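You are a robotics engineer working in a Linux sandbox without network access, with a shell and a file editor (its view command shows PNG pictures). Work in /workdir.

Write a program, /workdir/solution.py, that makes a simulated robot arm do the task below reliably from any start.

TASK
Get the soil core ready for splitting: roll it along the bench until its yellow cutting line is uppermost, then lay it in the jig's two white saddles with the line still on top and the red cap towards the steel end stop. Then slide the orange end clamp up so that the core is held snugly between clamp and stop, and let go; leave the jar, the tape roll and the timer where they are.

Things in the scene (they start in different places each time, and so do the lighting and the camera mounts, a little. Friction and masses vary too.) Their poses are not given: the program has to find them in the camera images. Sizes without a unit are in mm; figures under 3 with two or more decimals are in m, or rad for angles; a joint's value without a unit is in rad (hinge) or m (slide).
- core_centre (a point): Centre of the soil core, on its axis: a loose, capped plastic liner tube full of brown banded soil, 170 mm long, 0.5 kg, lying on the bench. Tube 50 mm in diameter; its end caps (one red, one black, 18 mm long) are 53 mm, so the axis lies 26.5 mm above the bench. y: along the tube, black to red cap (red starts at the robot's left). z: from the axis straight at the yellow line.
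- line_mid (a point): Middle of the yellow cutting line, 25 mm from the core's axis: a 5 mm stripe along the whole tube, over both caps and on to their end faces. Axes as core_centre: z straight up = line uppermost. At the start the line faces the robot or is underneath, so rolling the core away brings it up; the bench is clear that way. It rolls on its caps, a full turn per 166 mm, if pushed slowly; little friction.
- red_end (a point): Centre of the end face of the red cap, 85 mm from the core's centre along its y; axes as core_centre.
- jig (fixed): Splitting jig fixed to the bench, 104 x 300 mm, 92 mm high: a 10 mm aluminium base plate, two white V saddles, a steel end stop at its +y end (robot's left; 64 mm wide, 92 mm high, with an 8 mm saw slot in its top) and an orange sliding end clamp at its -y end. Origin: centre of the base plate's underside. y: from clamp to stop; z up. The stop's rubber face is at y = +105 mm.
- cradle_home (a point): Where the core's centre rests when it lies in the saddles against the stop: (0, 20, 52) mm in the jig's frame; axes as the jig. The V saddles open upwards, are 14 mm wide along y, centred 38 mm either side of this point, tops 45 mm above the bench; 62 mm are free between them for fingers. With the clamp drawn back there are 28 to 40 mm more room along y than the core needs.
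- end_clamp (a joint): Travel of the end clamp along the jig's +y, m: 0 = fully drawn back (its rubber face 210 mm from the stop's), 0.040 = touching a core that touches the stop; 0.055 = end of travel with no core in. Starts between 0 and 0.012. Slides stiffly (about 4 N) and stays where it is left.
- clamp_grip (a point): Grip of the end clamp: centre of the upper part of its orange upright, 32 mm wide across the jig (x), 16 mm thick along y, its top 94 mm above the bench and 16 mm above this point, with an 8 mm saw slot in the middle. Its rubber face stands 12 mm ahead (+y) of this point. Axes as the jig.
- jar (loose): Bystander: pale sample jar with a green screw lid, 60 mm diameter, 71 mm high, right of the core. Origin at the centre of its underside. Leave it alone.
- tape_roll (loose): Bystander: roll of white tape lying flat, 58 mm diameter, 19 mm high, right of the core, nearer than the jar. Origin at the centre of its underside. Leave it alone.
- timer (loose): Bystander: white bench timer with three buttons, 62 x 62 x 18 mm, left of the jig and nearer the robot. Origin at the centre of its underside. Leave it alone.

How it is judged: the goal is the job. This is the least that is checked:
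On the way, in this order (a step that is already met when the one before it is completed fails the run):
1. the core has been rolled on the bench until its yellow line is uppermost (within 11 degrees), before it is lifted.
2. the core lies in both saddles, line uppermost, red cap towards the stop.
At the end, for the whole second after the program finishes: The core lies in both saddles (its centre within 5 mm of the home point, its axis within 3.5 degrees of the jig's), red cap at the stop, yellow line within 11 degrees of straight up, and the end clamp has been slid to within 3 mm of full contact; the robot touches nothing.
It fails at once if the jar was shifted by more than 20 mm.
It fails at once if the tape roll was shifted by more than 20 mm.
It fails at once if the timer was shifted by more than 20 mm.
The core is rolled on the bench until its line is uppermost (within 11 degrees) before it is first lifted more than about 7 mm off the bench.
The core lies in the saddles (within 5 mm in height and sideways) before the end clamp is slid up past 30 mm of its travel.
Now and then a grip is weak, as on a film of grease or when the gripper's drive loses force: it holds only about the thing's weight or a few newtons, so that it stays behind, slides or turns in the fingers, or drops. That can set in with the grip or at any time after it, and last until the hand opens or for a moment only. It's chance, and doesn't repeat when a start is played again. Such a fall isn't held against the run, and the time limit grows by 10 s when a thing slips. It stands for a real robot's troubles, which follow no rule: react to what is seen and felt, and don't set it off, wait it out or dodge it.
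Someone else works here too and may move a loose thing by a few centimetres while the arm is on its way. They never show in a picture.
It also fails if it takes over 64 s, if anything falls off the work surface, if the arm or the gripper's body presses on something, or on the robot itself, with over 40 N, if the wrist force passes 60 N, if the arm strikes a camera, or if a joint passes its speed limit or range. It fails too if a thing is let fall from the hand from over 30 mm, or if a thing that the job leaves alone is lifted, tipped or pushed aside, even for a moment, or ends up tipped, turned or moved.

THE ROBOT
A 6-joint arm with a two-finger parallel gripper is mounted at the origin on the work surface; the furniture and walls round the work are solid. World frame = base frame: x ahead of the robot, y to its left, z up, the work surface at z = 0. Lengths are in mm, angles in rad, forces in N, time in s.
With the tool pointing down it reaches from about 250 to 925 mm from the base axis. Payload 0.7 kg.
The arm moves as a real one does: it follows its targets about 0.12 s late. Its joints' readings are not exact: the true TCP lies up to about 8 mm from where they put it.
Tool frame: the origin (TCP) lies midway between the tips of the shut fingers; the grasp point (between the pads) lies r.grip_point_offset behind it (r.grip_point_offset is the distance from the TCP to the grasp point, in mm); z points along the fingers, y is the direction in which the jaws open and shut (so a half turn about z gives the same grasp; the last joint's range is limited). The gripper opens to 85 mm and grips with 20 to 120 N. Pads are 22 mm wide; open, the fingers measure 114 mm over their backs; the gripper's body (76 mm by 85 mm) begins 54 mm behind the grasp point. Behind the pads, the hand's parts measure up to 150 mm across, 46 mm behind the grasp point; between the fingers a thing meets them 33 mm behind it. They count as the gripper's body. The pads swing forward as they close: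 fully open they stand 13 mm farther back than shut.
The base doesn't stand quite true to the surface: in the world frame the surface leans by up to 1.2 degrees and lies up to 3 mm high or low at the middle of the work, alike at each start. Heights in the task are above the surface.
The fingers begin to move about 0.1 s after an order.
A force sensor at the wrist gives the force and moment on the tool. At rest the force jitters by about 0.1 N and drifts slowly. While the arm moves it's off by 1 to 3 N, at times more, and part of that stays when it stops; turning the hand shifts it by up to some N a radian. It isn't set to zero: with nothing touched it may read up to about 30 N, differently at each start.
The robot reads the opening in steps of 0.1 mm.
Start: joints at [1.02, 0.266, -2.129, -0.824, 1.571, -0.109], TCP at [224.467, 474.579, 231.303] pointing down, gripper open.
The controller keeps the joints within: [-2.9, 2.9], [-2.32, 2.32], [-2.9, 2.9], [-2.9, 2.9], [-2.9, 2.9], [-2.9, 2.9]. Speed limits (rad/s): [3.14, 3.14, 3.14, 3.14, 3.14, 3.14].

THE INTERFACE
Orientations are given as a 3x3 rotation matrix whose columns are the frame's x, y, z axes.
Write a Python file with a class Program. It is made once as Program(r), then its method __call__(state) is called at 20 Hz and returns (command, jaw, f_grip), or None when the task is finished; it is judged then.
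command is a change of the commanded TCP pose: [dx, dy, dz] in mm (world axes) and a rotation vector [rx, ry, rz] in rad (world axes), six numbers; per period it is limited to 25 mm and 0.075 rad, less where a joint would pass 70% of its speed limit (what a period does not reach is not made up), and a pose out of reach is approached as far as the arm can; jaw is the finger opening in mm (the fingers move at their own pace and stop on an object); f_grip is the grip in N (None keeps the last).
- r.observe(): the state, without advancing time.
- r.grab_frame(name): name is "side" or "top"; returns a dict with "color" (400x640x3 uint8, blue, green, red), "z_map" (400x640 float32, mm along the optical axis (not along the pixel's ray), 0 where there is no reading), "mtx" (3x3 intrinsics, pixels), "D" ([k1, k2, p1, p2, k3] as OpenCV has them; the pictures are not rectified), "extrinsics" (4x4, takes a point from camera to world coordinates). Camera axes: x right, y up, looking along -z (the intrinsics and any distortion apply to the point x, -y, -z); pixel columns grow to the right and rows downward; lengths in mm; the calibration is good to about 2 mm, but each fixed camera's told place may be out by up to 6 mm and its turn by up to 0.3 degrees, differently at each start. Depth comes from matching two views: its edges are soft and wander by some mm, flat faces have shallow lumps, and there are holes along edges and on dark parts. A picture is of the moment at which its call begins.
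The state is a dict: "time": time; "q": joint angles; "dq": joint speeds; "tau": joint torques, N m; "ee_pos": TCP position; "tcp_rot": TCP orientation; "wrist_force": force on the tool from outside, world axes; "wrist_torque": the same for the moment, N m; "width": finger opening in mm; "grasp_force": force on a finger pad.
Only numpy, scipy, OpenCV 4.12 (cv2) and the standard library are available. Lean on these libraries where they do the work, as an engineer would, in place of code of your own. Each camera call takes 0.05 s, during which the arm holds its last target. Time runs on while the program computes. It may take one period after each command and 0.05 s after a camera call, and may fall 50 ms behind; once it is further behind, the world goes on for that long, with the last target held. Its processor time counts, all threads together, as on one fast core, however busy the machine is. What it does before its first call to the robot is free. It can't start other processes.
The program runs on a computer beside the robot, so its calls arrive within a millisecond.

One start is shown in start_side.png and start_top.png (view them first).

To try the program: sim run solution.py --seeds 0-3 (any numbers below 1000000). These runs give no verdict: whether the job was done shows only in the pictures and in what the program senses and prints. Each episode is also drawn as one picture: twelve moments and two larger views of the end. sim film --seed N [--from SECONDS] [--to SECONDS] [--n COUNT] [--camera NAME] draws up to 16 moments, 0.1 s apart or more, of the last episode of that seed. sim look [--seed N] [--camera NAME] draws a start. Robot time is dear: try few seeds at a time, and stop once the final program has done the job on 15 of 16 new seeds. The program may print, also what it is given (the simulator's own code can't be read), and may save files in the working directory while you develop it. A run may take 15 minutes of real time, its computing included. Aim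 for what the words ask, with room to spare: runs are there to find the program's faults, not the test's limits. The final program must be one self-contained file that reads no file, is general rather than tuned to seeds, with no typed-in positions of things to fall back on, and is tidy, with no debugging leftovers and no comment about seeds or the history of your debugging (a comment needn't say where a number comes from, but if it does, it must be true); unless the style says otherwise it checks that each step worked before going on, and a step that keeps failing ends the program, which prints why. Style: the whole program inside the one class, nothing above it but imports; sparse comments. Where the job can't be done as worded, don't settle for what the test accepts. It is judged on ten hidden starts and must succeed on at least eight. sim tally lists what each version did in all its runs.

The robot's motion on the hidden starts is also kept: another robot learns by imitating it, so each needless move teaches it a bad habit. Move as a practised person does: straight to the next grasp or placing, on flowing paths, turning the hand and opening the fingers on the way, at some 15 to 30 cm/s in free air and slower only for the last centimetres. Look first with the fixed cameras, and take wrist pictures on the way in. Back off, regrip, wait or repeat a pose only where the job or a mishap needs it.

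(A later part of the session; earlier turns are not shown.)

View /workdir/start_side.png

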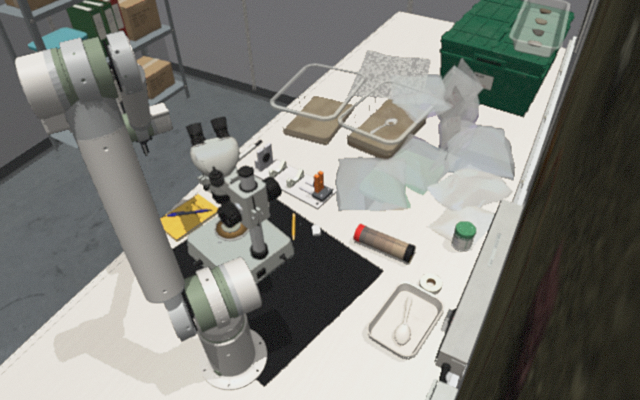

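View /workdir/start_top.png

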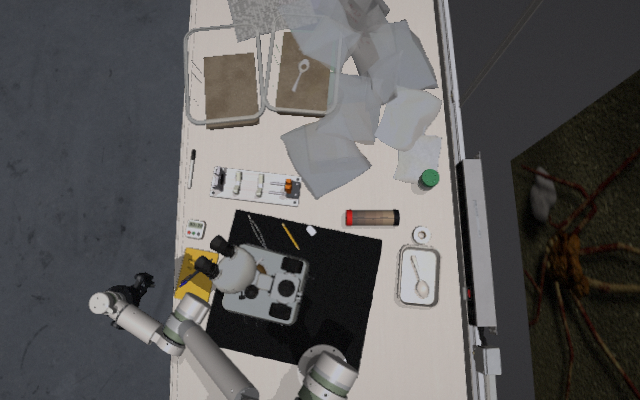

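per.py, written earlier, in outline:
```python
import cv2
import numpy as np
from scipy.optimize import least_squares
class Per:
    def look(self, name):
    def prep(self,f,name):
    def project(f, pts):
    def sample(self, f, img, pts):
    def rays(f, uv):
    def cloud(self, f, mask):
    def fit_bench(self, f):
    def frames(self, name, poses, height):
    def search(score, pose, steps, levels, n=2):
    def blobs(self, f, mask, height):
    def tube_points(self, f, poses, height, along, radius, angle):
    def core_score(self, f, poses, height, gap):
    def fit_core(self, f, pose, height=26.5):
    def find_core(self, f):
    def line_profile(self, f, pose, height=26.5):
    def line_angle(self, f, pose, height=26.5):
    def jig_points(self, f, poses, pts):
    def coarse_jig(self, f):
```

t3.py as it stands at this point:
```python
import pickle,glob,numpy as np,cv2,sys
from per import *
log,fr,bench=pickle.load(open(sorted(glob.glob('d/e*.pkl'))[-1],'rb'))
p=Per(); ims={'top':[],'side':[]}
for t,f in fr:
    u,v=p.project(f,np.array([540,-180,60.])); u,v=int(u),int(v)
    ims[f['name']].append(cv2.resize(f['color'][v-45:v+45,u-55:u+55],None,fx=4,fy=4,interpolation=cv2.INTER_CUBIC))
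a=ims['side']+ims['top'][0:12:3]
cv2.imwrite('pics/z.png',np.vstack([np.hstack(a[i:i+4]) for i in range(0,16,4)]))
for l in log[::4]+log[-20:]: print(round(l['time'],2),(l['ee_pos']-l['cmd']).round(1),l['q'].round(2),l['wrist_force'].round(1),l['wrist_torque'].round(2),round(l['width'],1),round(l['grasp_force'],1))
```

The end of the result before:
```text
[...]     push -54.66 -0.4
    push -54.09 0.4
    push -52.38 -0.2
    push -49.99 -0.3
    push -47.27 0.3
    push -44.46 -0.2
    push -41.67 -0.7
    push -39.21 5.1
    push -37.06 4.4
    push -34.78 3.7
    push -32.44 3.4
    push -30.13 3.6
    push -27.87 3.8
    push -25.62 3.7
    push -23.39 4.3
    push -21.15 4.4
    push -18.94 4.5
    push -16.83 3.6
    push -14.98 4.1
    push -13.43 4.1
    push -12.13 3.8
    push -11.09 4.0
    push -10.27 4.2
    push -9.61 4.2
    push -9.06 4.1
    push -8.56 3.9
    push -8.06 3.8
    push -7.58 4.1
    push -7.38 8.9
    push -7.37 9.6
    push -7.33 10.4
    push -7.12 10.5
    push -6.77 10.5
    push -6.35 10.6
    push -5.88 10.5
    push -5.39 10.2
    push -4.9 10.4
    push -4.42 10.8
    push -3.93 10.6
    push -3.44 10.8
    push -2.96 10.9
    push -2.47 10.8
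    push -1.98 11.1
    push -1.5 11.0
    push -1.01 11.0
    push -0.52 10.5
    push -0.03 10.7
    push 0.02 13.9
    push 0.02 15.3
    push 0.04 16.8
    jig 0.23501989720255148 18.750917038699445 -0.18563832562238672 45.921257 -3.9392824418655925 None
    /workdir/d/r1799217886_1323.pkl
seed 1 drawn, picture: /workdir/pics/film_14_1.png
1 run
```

View /workdir/pics/film_14_1.png

```bash
cd /workdir; cat > sh.py <<'E'
import pickle,glob,numpy as np,cv2,sys
from per import *
np.set_printoptions(precision=2, suppress=True,linewidth=200)
fn=sys.argv[1]; t0,t1=map(float,sys.argv[2:4])
log,fr,bench,jig=pickle.load(open(fn,'rb'))
p=Per(); ims=[]
for t,f in fr:
  if t0<=t<=t1:
    l=min(log,key=lambda l:abs(l['time']-t)); c=l['ee_pos'].copy(); c[2]=min(c[2],60)
    f['eye']=f['extrinsics'][:3,3]; u,v=p.project(f,c); 
    im=cv2.resize(cv2.getRectSubPix(f['color'],(120,90),(int(u)+.5,int(v)+.5)),None,fx=4,fy=4,interpolation=cv2.INTER_CUBIC); cv2.putText(im,f'{t:.2f}',(5,20),0,.7,(255,0,0),2); ims.append(im)
ims=ims[-16:]
if ims:
  while len(ims)%4: ims.append(ims[0]*0)
  cv2.imwrite('pics/z.png',np.vstack([np.hstack(ims[i:i+4]) for i in range(0,len(ims),4)]))
if len(sys.argv)>4:
  for l in log[::int(sys.argv[4])]:
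    if t0<=l['time']<=t1: print(f"{l['time']:.2f}",l['ee_pos'].round(1),(l['ee_pos']-l['cmd']).round(1),(l['wrist_force']-log[0]['wrist_force']).round(1),l['wrist_torque']-log[0]['wrist_torque'],f"{l['jaw']:.0f} {l['width']:.1f} {l['grasp_force']:.1f}")
E
python3 sh.py d/r1799217886_1323.pkl 6.9 20 1 | head -130
```

View /workdir/pics/z.png

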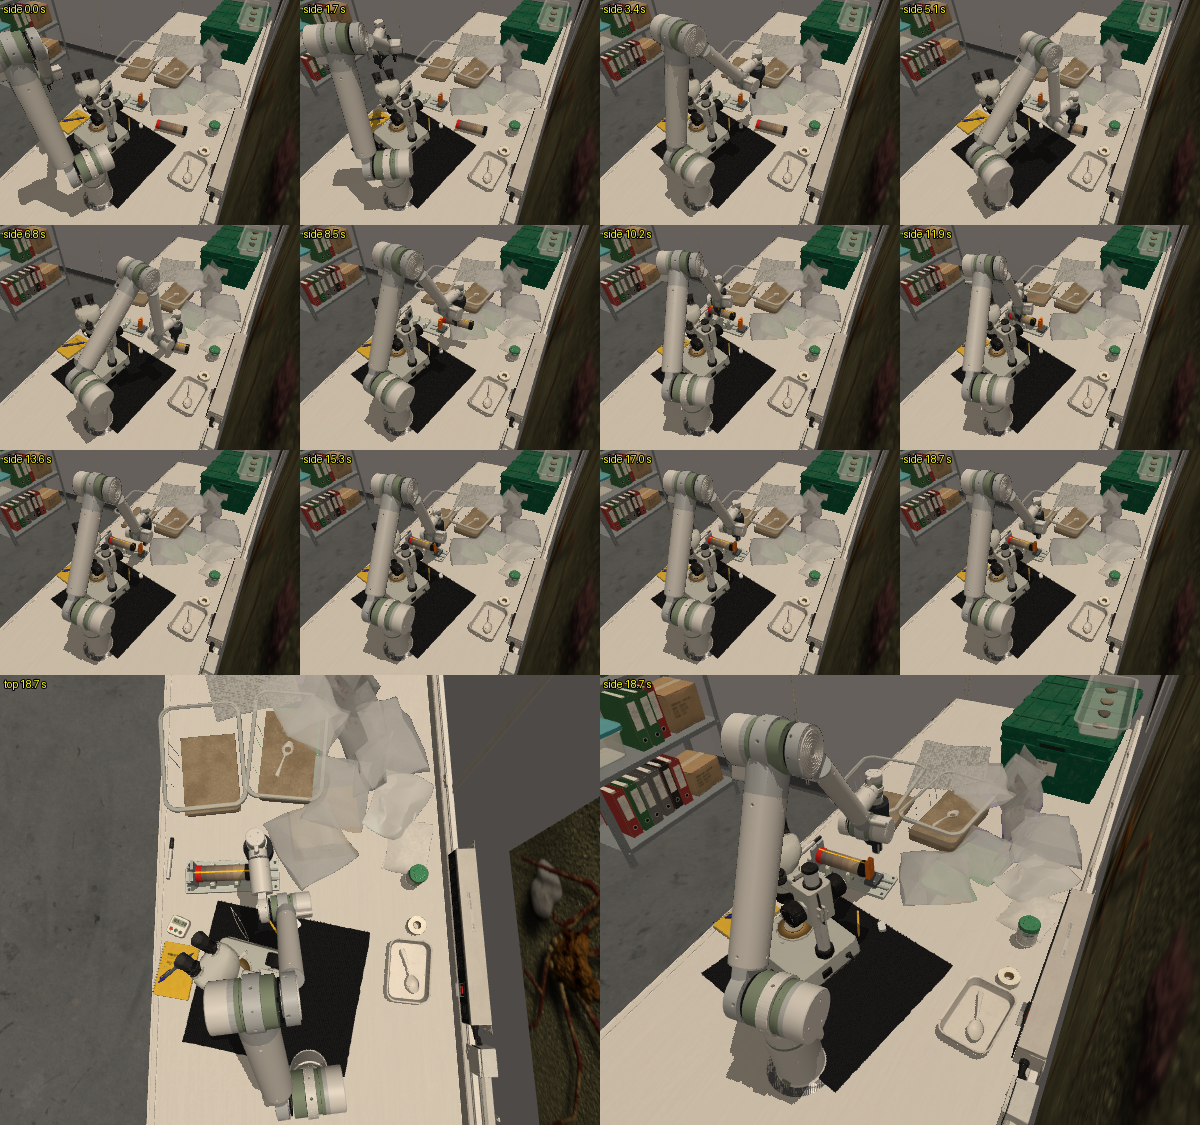

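```text
6.94 [ 543.8 -126.3   10.2] [-0.5  0.2  0.5] [0.1 0.6 0. ] [-0.02 -0.04  0.05] 53 53.0 0.0
7.04 [ 544.2 -126.2   10.2] [-0.4  0.2  0.5] [0.3 0.4 0. ] [-0.01 -0.05  0.04] 53 53.0 0.0
7.09 [ 544.3 -126.2   10.2] [-0.3  0.2  0.5] [0.2 0.3 0. ] [-0.   -0.04  0.04] 52 53.0 0.0
7.14 [ 544.5 -126.2   10.2] [-0.2  0.2  0.5] [0.2 0.4 0.1] [-0.02 -0.03  0.05] 51 53.0 0.0
7.19 [ 544.6 -126.2   10.2] [0.  0.2 0.5] [-0.1  0.4  0. ] [-0.02 -0.04  0.03] 50 53.0 0.0
7.24 [ 544.7 -126.2   10.1] [0.  0.2 0.5] [-0.1  0.2 -0.3] [-0.   -0.03  0.04] 0 52.0 0.0
7.29 [ 544.7 -126.2   10.2] [0.1 0.2 0.5] [ 0.  -0.2  0.1] [-0.02 -0.02  0.04] 0 51.0 0.0
7.34 [ 544.8 -126.2   10.2] [0.2 0.2 0.6] [-0.6  0.3 -0. ] [-0.02  0.09  0.02] 0 50.0 0.4
7.39 [ 545.  -126.3   10.5] [0.3 0.1 0.8] [-15.4   4.4  33.6] [0.8  3.23 0.02] 0 47.9 77.4
7.44 [ 544.9 -126.2   10.5] [ 0.3  0.2 -0.7] [-15.2   3.4  32.5] [0.58 3.15 0.02] 0 47.9 77.1
7.54 [ 544.9 -126.3   10.5] [ 0.1  0.  -9.7] [-15.1   3.4  32.3] [0.57 3.15 0.  ] 0 47.9 77.1
7.59 [ 544.9 -126.2   10.5] [ -0.1  -0.2 -15.6] [-11.9   2.2  22.3] [0.35 2.42 0.02] 0 47.9 78.5
7.64 [ 543.9 -125.8   11. ] [ -1.4  -0.4 -22.6] [-0.8  0.6 -5.9] [ 0.04 -0.04  0.04] 0 47.7 82.9
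7.69 [ 542.5 -125.2   13.5] [ -3.1  -0.9 -29. ] [-0.9 -0.7 -7.1] [-0.02  0.03  0.04] 0 47.7 83.0
7.74 [ 542.8 -124.9   19.5] [ -3.3  -2.7 -33.3] [-0.4 -1.  -3.9] [-0.06 -0.04  0.03] 0 47.7 83.0
7.79 [ 543.3 -124.4   27. ] [ -3.5  -5.6 -37.2] [-1.  -1.2 -4. ] [-0.07 -0.08  0.03] 0 47.7 83.0
7.84 [ 543.4 -123.2   35.6] [ -4.2  -9.1 -39.7] [-1.   1.1 -4.5] [-0.1  -0.07  0.04] 0 47.7 83.0
7.89 [ 543.3 -121.    45.1] [ -5.3 -12.9 -40.5] [-0.4  0.2 -6.3] [-0.1  -0.01  0.03] 0 47.7 83.0
7.94 [ 543.8 -118.    55.7] [ -5.9 -17.1 -39.4] [ 0.5 -0.9 -3.5] [-0.1  -0.02  0.03] 0 47.7 83.0
7.99 [ 544.9 -113.8   66.8] [ -6.  -21.2 -36.9] [-1.   0.1 -3. ] [-0.12 -0.05  0.04] 0 47.7 83.0
8.04 [ 546.3 -108.4   77.6] [ -5.9 -25.  -33.7] [-1.3  0.2 -5.7] [-0.11 -0.05  0.04] 0 47.7 83.0
8.09 [ 547.6 -101.7   87.6] [ -6.  -28.2 -30.3] [-0.5  0.1 -4.5] [-0.08 -0.04  0.05] 0 47.7 83.0
8.14 [549.  -93.8  96.6] [ -6.1 -30.8 -27.1] [ 0.2 -0.4 -3.6] [-0.08 -0.04  0.03] 0 47.7 83.0
8.19 [550.3 -85.  104.6] [ -6.2 -32.8 -24.1] [-0.2  1.2 -5.5] [-0.07 -0.05  0.03] 0 47.7 83.0
8.24 [551.7 -75.4 111.6] [ -6.3 -34.3 -21.4] [-0.6  0.6 -5.3] [-0.07 -0.05  0.04] 0 47.7 83.0
8.29 [553.2 -65.3 117.7] [ -6.4 -35.4 -19.1] [-1.6  0.8 -3.2] [-0.06 -0.06  0.03] 0 47.7 83.0
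8.34 [554.6 -54.7 123. ] [ -6.4 -36.3 -17.1] [-0.3 -1.  -4.9] [-0.05 -0.06  0.02] 0 47.7 83.0
8.39 [556.  -43.8 127.5] [ -6.5 -36.9 -15.4] [ 0.1 -0.4 -3.7] [-0.05 -0.07  0.04] 0 47.7 83.0
8.44 [557.5 -32.7 131.5] [ -6.6 -37.5 -13.8] [-0.3  0.1 -5.2] [-0.03 -0.06  0.02] 0 47.7 83.0
8.49 [559.  -21.4 134.9] [ -6.6 -37.9 -12.5] [ 0.7  0.6 -6. ] [-0.03 -0.08  0.02] 0 47.7 83.0
8.54 [560.5  -9.9 137.8] [ -6.6 -38.2 -11.3] [-0.5  1.2 -5.8] [-0.03 -0.07  0.04] 0 47.7 83.0
8.59 [562.    1.7 140.4] [ -6.7 -38.4 -10.2] [-0.6  1.3 -5.6] [-0.03 -0.08  0.06] 0 47.7 83.0
8.64 [563.5  13.4 142.5] [ -6.7 -38.6  -9.2] [-0.7  0.4 -4.6] [-0.03 -0.07  0.03] 0 47.7 83.0
8.69 [565.   25.1 144.3] [ -6.7 -38.8  -8.3] [-0.1 -0.2 -6.1] [-0.01 -0.07  0.04] 0 47.7 83.0
8.74 [566.5  36.8 145.8] [ -6.7 -38.9  -7.4] [ 0.2 -0.8 -6. ] [-0.02 -0.09  0.02] 0 47.7 83.0
8.79 [568.   48.6 147.4] [ -6.7 -39.   -6.2] [ 1.1 -0.3 -5.8] [-0.02 -0.09  0.05] 0 47.7 83.0
8.84 [569.7  60.4 149.3] [ -6.5 -39.1  -4.5] [ 0.6 -1.4 -4.7] [-0.02 -0.08  0.03] 0 47.7 83.0
8.89 [571.5  72.3 151.4] [ -6.3 -39.1  -2.3] [-1.  -1.2 -5.8] [-0.04 -0.07  0.02] 0 47.7 83.0
8.94 [573.3  84.2 153.1] [ -5.9 -39.2  -0.3] [-1.2  0.5 -5.7] [-0.03 -0.09  0.04] 0 47.7 83.0
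8.99 [575.   96.1 153.9] [ -5.7 -39.2   1. ] [-0.2 -0.7 -4.9] [-0.01 -0.07  0.05] 0 47.7 83.0
9.04 [576.5 107.9 154.1] [ -5.7 -39.2   2. ] [ 0.7 -0.6 -5.5] [-0.02 -0.1   0.03] 0 47.7 83.0
9.09 [577.9 119.8 153.8] [ -5.7 -39.2   2.9] [-0.5 -0.2 -5.6] [-0.02 -0.1   0.04] 0 47.7 83.0
9.14 [579.4 131.7 153.3] [ -5.7 -39.1   3.9] [-0.3  0.7 -4. ] [-0.02 -0.1   0.03] 0 47.7 83.0
9.19 [580.9 143.5 152.6] [ -5.7 -39.    5. ] [ 0.8 -0.1 -3.6] [-0.01 -0.07  0.03] 0 47.7 83.0
9.24 [582.4 155.3 151.5] [ -5.6 -38.9   6.3] [ 1.   0.4 -3.8] [-0.   -0.09  0.02] 0 47.7 83.0
9.29 [583.9 167.1 150.1] [ -5.4 -37.9   7.8] [ 1.   1.2 -4.7] [-0.01 -0.09  0.02] 0 47.7 83.0
9.34 [585.3 178.9 148.4] [ -5.1 -36.1   9.4] [-0.6 -0.6 -4.7] [-0.02 -0.1   0.04] 0 47.7 83.0
9.39 [586.8 190.4 146.2] [ -4.8 -33.5  11.1] [-0.7  0.2 -5.8] [ 0.01 -0.1   0.02] 0 47.7 83.0
9.44 [588.1 201.4 143.5] [ -4.3 -30.2  13. ] [-0.3  1.1 -3.2] [ 0.05 -0.15  0.01] 0 47.7 83.0
9.49 [589.  211.6 140.2] [ -4.  -26.2  15. ] [-0.3  1.4 -5.7] [ 0.04 -0.12  0.02] 0 47.7 83.0
9.54 [589.6 220.6 136. ] [ -3.9 -21.5  16.8] [-0.2  1.3 -4.3] [ 0.04 -0.06  0.02] 0 47.7 83.0
9.59 [590.6 228.7 131.4] [ -3.1 -16.   18.4] [-0.3  1.6 -3.7] [ 0.08 -0.09  0.02] 0 47.7 83.0
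9.64 [591.7 235.3 126.4] [ -2.  -10.6  19. ] [-0.3  0.6 -4.8] [ 0.09 -0.12  0.02] 0 47.7 83.0
9.69 [592.5 240.2 120.7] [-1.2 -6.2 18.3] [ 1.4  1.3 -4. ] [ 0.1  -0.14  0.02] 0 47.7 83.0
9.74 [592.8 243.4 114.6] [-0.8 -3.2 16.4] [ 0.9  0.8 -4.1] [ 0.08 -0.12  0.03] 0 47.7 83.0
9.79 [593.  245.2 108.8] [-0.5 -1.5 14. ] [-0.3 -0.3 -3.9] [ 0.02 -0.08  0.02] 0 47.7 83.0
9.84 [593.8 246.2 104. ] [ 0.3 -0.5 10.8] [ 0.3 -0.  -4.4] [ 0.02 -0.1   0.01] 0 47.7 83.0
9.89 [594.7 246.7 100.2] [ 1.3  0.1 13.1] [ 0.3 -0.  -5.2] [-0.   -0.1   0.02] 0 47.7 83.0
10.04 [595.6 247.   94.8] [ 2.4  0.8 14.7] [ 0.3 -0.1 -4.6] [-0.05 -0.06  0.04] 0 47.7 83.0
10.09 [595.9 247.   93.7] [ 2.7  1.  17.1] [ 0.7  0.2 -3.4] [-0.02 -0.08  0.05] 0 47.7 83.0
10.14 [596.1 247.1  90.3] [ 3.1  1.4 20.7] [ 1.4 -0.4 -2.7] [ 0.01 -0.14  0.04] 0 47.7 83.0
10.29 [593.  246.2  77. ] [ 0.1  0.8 14.4] [ 0.4 -0.6 -5.3] [-0.05 -0.01  0.03] 0 47.7 83.0
10.34 [593.5 246.4  75.2] [ 0.7  1.2 16.1] [ 0.6 -0.3 -3.5] [-0.   -0.08  0.03] 0 47.7 83.0
10.39 [594.3 246.6  71.8] [ 1.6  1.5 16.2] [ 0.9  0.3 -3.4] [ 0.   -0.16  0.01] 0 47.7 83.0
10.44 [593.9 246.5  66.6] [ 1.2  1.6 14.4] [ 0.1  0.1 -3.4] [ 0.01 -0.12  0.01] 0 47.7 83.0
10.49 [593.  246.2  61.2] [ 0.4  1.4 12.3] [ 0.9 -0.3 -5.7] [-0.03 -0.08  0.03] 0 47.7 83.0
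10.54 [592.4 246.   56.7] [-0.2  1.4 10.2] [-0.4 -0.3 -6. ] [-0.03 -0.06  0.02] 0 47.7 83.0
10.59 [592.2 246.   53. ] [-0.3  1.4  7.8] [ 0.8  0.3 -5.4] [-0.03 -0.09  0.02] 0 47.7 83.0
10.64 [592.2 246.   49.9] [-0.3  1.4  5.2] [ 0.3 -0.3 -5.6] [-0.04 -0.11  0.04] 0 47.7 83.0
10.69 [592.1 245.9  47.5] [-0.4  1.3  3.2] [-0.  -0.4 -5.3] [-0.01 -0.09  0.05] 0 47.7 83.0
10.74 [592.  245.9  45.9] [-0.5  1.3  2.1] [ 0.2  0.3 -5.4] [-0.01 -0.1   0.03] 0 47.7 83.0
10.79 [592.  245.9  45.1] [-0.5  1.3  1.8] [-0.   0.5 -4.9] [-0.02 -0.08  0.03] 0 47.7 83.0
10.84 [592.2 246.   44.7] [-0.3  1.3  2. ] [-0.   0.4 -4.6] [-0.03 -0.12  0.01] 0 47.7 83.0
10.89 [592.3 246.   44.5] [-0.1  1.4  2.2] [ 0.2  0.4 -4.8] [-0.03 -0.09  0.03] 0 47.7 83.0
10.94 [592.4 246.1  44.2] [-0.   1.4  2.4] [ 0.3  0.5 -4.3] [-0.02 -0.1   0.05] 0 47.7 83.0
10.99 [592.5 246.1  43.8] [0.1 1.4 2.5] [ 0.4  0.  -4.7] [-0.03 -0.11  0.03] 0 47.7 83.0
11.04 [592.5 246.1  43.3] [0.1 1.4 2.6] [-0.1 -0.  -4.5] [-0.03 -0.1   0.01] 0 47.7 83.0
11.09 [592.5 246.1  42.8] [0.1 1.4 2.5] [-0.  -0.  -4.6] [-0.03 -0.1   0.04] 0 47.7 83.0
11.14 [592.5 246.1  42.2] [0.1 1.4 2.5] [ 0.4  0.4 -4.9] [-0.02 -0.1   0.03] 0 47.7 83.0
11.19 [592.2 246.   41.5] [-0.2  1.3  2.3] [-0.1  0.4 -4.5] [-0.02 -0.1   0.04] 0 47.7 83.0
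11.24 [592.1 246.   40.9] [-0.3  1.3  2.2] [ 0.   0.5 -4.8] [-0.02 -0.1   0.02] 0 47.7 83.0
11.29 [592.1 245.9  40.4] [-0.3  1.3  2.1] [ 0.2  0.2 -4.7] [-0.04 -0.07  0.03] 0 47.7 83.0
11.34 [592.1 246.   39.9] [-0.3  1.3  2.1] [ 0.   0.5 -4.8] [-0.02 -0.09  0.03] 0 47.7 83.0
11.39 [592.1 246.   39.4] [-0.2  1.3  2.1] [ 0.5  0.1 -5.1] [-0.04 -0.08  0.02] 0 47.7 83.0
11.44 [592.1 246.   38.9] [-0.2  1.3  2.1] [ 0.2 -0.2 -4.9] [-0.01 -0.11  0.02] 0 47.7 83.0
11.49 [592.2 246.   38.4] [-0.2  1.3  2.2] [ 0.1  0.5 -5. ] [ 0.02 -0.08  0.02] 0 47.7 83.0
11.54 [592.3 245.9  38. ] [0. 0. 0.] [-3.5  2.2 -0.3] [ 0.31  0.54 -0.07] 0 47.7 83.3
11.59 [592.3 246.   37.8] [ 0.   0.1 -0.2] [-5.6  2.5  2. ] [ 0.26  0.95 -0.14] 0 47.7 83.6
11.64 [592.3 246.   37.8] [ 0.   0.1 -0.2] [-5.3  2.5  2. ] [ 0.25  0.96 -0.12] 0 47.7 83.5
11.69 [592.3 246.   37.8] [ 0.   0.1 -0.2] [-5.4  2.6  1.9] [ 0.25  0.96 -0.12] 0 47.7 83.5
11.74 [592.3 246.   37.8] [ 0.   0.1 -0.2] [-5.3  2.6  2. ] [ 0.24  0.96 -0.13] 0 47.7 83.5
11.79 [592.3 246.   37.8] [ 0.   0.1 -0.2] [-5.4  2.5  1.9] [ 0.27  0.98 -0.11] 50 47.7 83.5
11.84 [592.3 246.   37.8] [ 0.   0.1 -0.2] [-5.4  2.4  2. ] [ 0.25  0.96 -0.12] 52 47.7 83.5
11.89 [592.3 246.   37.8] [ 0.   0.1 -0.2] [-5.2  2.5  1.9] [ 0.24  0.97 -0.13] 56 47.7 83.5
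11.94 [592.4 245.9  37.8] [ 0.1  0.  -0.2] [-0.3  0.3 -2.5] [-0.02  0.01  0.03] 70 49.9 1.5
11.99 [592.4 245.9  37.8] [ 0.1  0.  -0.2] [ 1.5  0.1 -0.6] [ 0.01 -0.12  0.03] 70 51.9 0.0
12.04 [592.4 245.9  37.8] [ 0.1 -0.  -0.2] [ 0.4 -0.2 -0.6] [-0.04 -0.06  0.04] 70 55.8 0.0
12.09 [592.4 245.9  37.8] [ 0.1  0.  -1.7] [ 0.3 -0.2 -0.5] [-0.05 -0.04  0.04] 70 61.8 0.0
12.14 [592.4 245.9  37.9] [ 0.1  0.1 -4.7] [ 0.2  0.1 -0.1] [-0.04 -0.05  0.02] 70 68.7 0.0
12.19 [592.3 245.9  37.8] [-0.2  0.5 -9.2] [0.1 0.4 0.7] [-0.04 -0.1   0.02] 70 70.0 0.0
12.24 [591.5 245.7  37.7] [ -1.1   1.1 -15.2] [ 0.1  0.4 -0.1] [-0.03 -0.06  0.03] 70 70.0 0.0
12.29 [591.  245.5  39.5] [ -1.8   2.5 -20.8] [ 0.5  0.1 -0.6] [-0.03 -0.08  0.03] 70 70.0 0.0
12.34 [590.8 245.4  43.5] [ -2.3   5.2 -25.3] [ 0.9 -0.1 -1.2] [-0.01 -0.07  0.02] 70 70.0 0.0
12.39 [591.  244.8  49.4] [ -2.3   9.  -28.9] [ 0.9 -0.1 -0.7] [-0.01 -0.05  0.02] 70 70.0 0.0
12.44 [591.7 243.4  57.2] [ -2.1  14.2 -31.2] [ 0.5 -0.  -0.4] [ 0.03 -0.05  0.02] 70 70.0 0.0
12.49 [592.9 241.1  66.3] [ -1.3  19.6 -31.1] [-1.2  0.7  0.6] [ 0.01 -0.06  0.03] 70 70.0 0.0
12.54 [594.5 237.3  76.6] [ -0.1  24.7 -29. ] [-0.4  1.1  1.2] [ 0.03 -0.08  0.02] 70 70.0 0.0
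12.59 [595.6 231.8  86.7] [  0.6  28.8 -25.9] [1.3 2.2 0.3] [ 0.03 -0.07  0.04] 70 70.0 0.0
12.64 [596.3 224.7  96.3] [  0.9  32.  -22.6] [0.6 0.7 1.1] [-0.01 -0.06  0.02] 10 70.0 0.0
12.69 [596.9 216.3 104.9] [  1.1  34.4 -19.2] [-0.7  0.7  1.8] [ 0.01 -0.06  0.02] 10 70.0 0.0
12.74 [597.4 207.  112.6] [  1.2  36.2 -16. ] [-1.  -0.8  2. ] [-0.01 -0.04  0.05] 10 70.0 0.0
12.79 [597.9 196.9 119.2] [  1.3  37.6 -13. ] [-0.5 -0.5  1.1] [-0.   -0.05  0.03] 10 64.2 0.0
12.84 [598.3 186.3 124.8] [  1.3  38.6 -10.1] [0.7 1.1 1.1] [-0.01 -0.06  0.04] 10 57.0 0.0
12.89 [598.8 175.2 129.6] [ 1.4 39.4 -7.1] [1.1 0.4 0.6] [-0.01 -0.05  0.02] 10 49.5 0.0
12.94 [599.1 163.8 133.4] [ 1.3 39.8 -4. ] [1.8 1.4 1.4] [-0.02 -0.05  0.04] 10 41.9 0.0
12.99 [599.  152.1 136.1] [ 1.  39.1 -0.6] [ 1.5 -1.   1. ] [-0.01 -0.06  0.03] 10 34.3 0.0
13.04 [598.9 140.2 137.7] [ 0.7 37.3  3.5] [-0.7  0.5  1.6] [-0.02 -0.01  0.02] 10 26.7 0.0
13.19 [599.3 115.3 138.4] [ 0.9 27.2 15.4] [-0.1  0.6  0.5] [-0.04 -0.04  0.04] 10 10.1 0.0
13.24 [599.4 111.3 137.9] [ 1.  26.6 22. ] [1.2 2.4 0.1] [ 0.08 -0.01  0.03] 10 10.0 0.0
13.29 [600.4 104.  136.7] [ 2.1 21.1 27.6] [0.9 2.2 1.6] [ 0.02 -0.03  0.02] 10 10.0 0.0
13.34 [601.   95.3 131.7] [ 2.8 13.3 28.9] [ 1.7 -1.3  0. ] [-0.09 -0.03  0.03] 10 10.0 0.0
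13.39 [600.7  88.9 124.6] [ 2.6  7.3 27.2] [-0.4  0.3 -0.8] [-0.1  -0.03  0.01] 10 10.0 0.0
13.44 [600.3  85.2 117.2] [ 2.3  3.8 24.5] [-1.2 -1.7 -0.6] [-0.07 -0.04  0.03] 10 10.0 0.0
13.49 [600.   83.3 110.4] [ 2.1  1.9 21.5] [-1.1 -0.7 -0.2] [-0.04 -0.02  0.02] 10 10.0 0.0
13.54 [599.8  82.4 104.5] [ 1.9  1.1 18.6] [-0.3 -0.1  0.1] [-0.04 -0.04  0.02] 10 10.0 0.0
13.59 [599.6  82.1  99.1] [ 1.8  0.8 16.2] [-0.4 -0.8 -0.5] [-0.03 -0.04  0.02] 10 10.0 0.0
13.64 [599.3  82.   94.2] [ 1.5  0.7 14.4] [ 0.6  0.2 -0.8] [-0.03 -0.04  0.03] 10 10.0 0.0
13.69 [599.  82.  90.] [ 1.2  0.7 13.1] [ 0.6 -0.3 -0.7] [-0.03 -0.02  0.02] 10 10.0 0.0
13.74 [598.8  82.   86.3] [ 1.1  0.7 11.5] [ 0.9 -0.1  0.5] [-0.02 -0.03  0.03] 10 10.0 0.0
13.79 [598.6  82.   82.8] [0.9 0.7 8.9] [ 0.7 -0.2 -0.1] [-0.   -0.03  0.03] 10 10.0 0.0
Exception ignored on flushing sys.stdout:
BrokenPipeError: [Errno 32] Broken pipe
```

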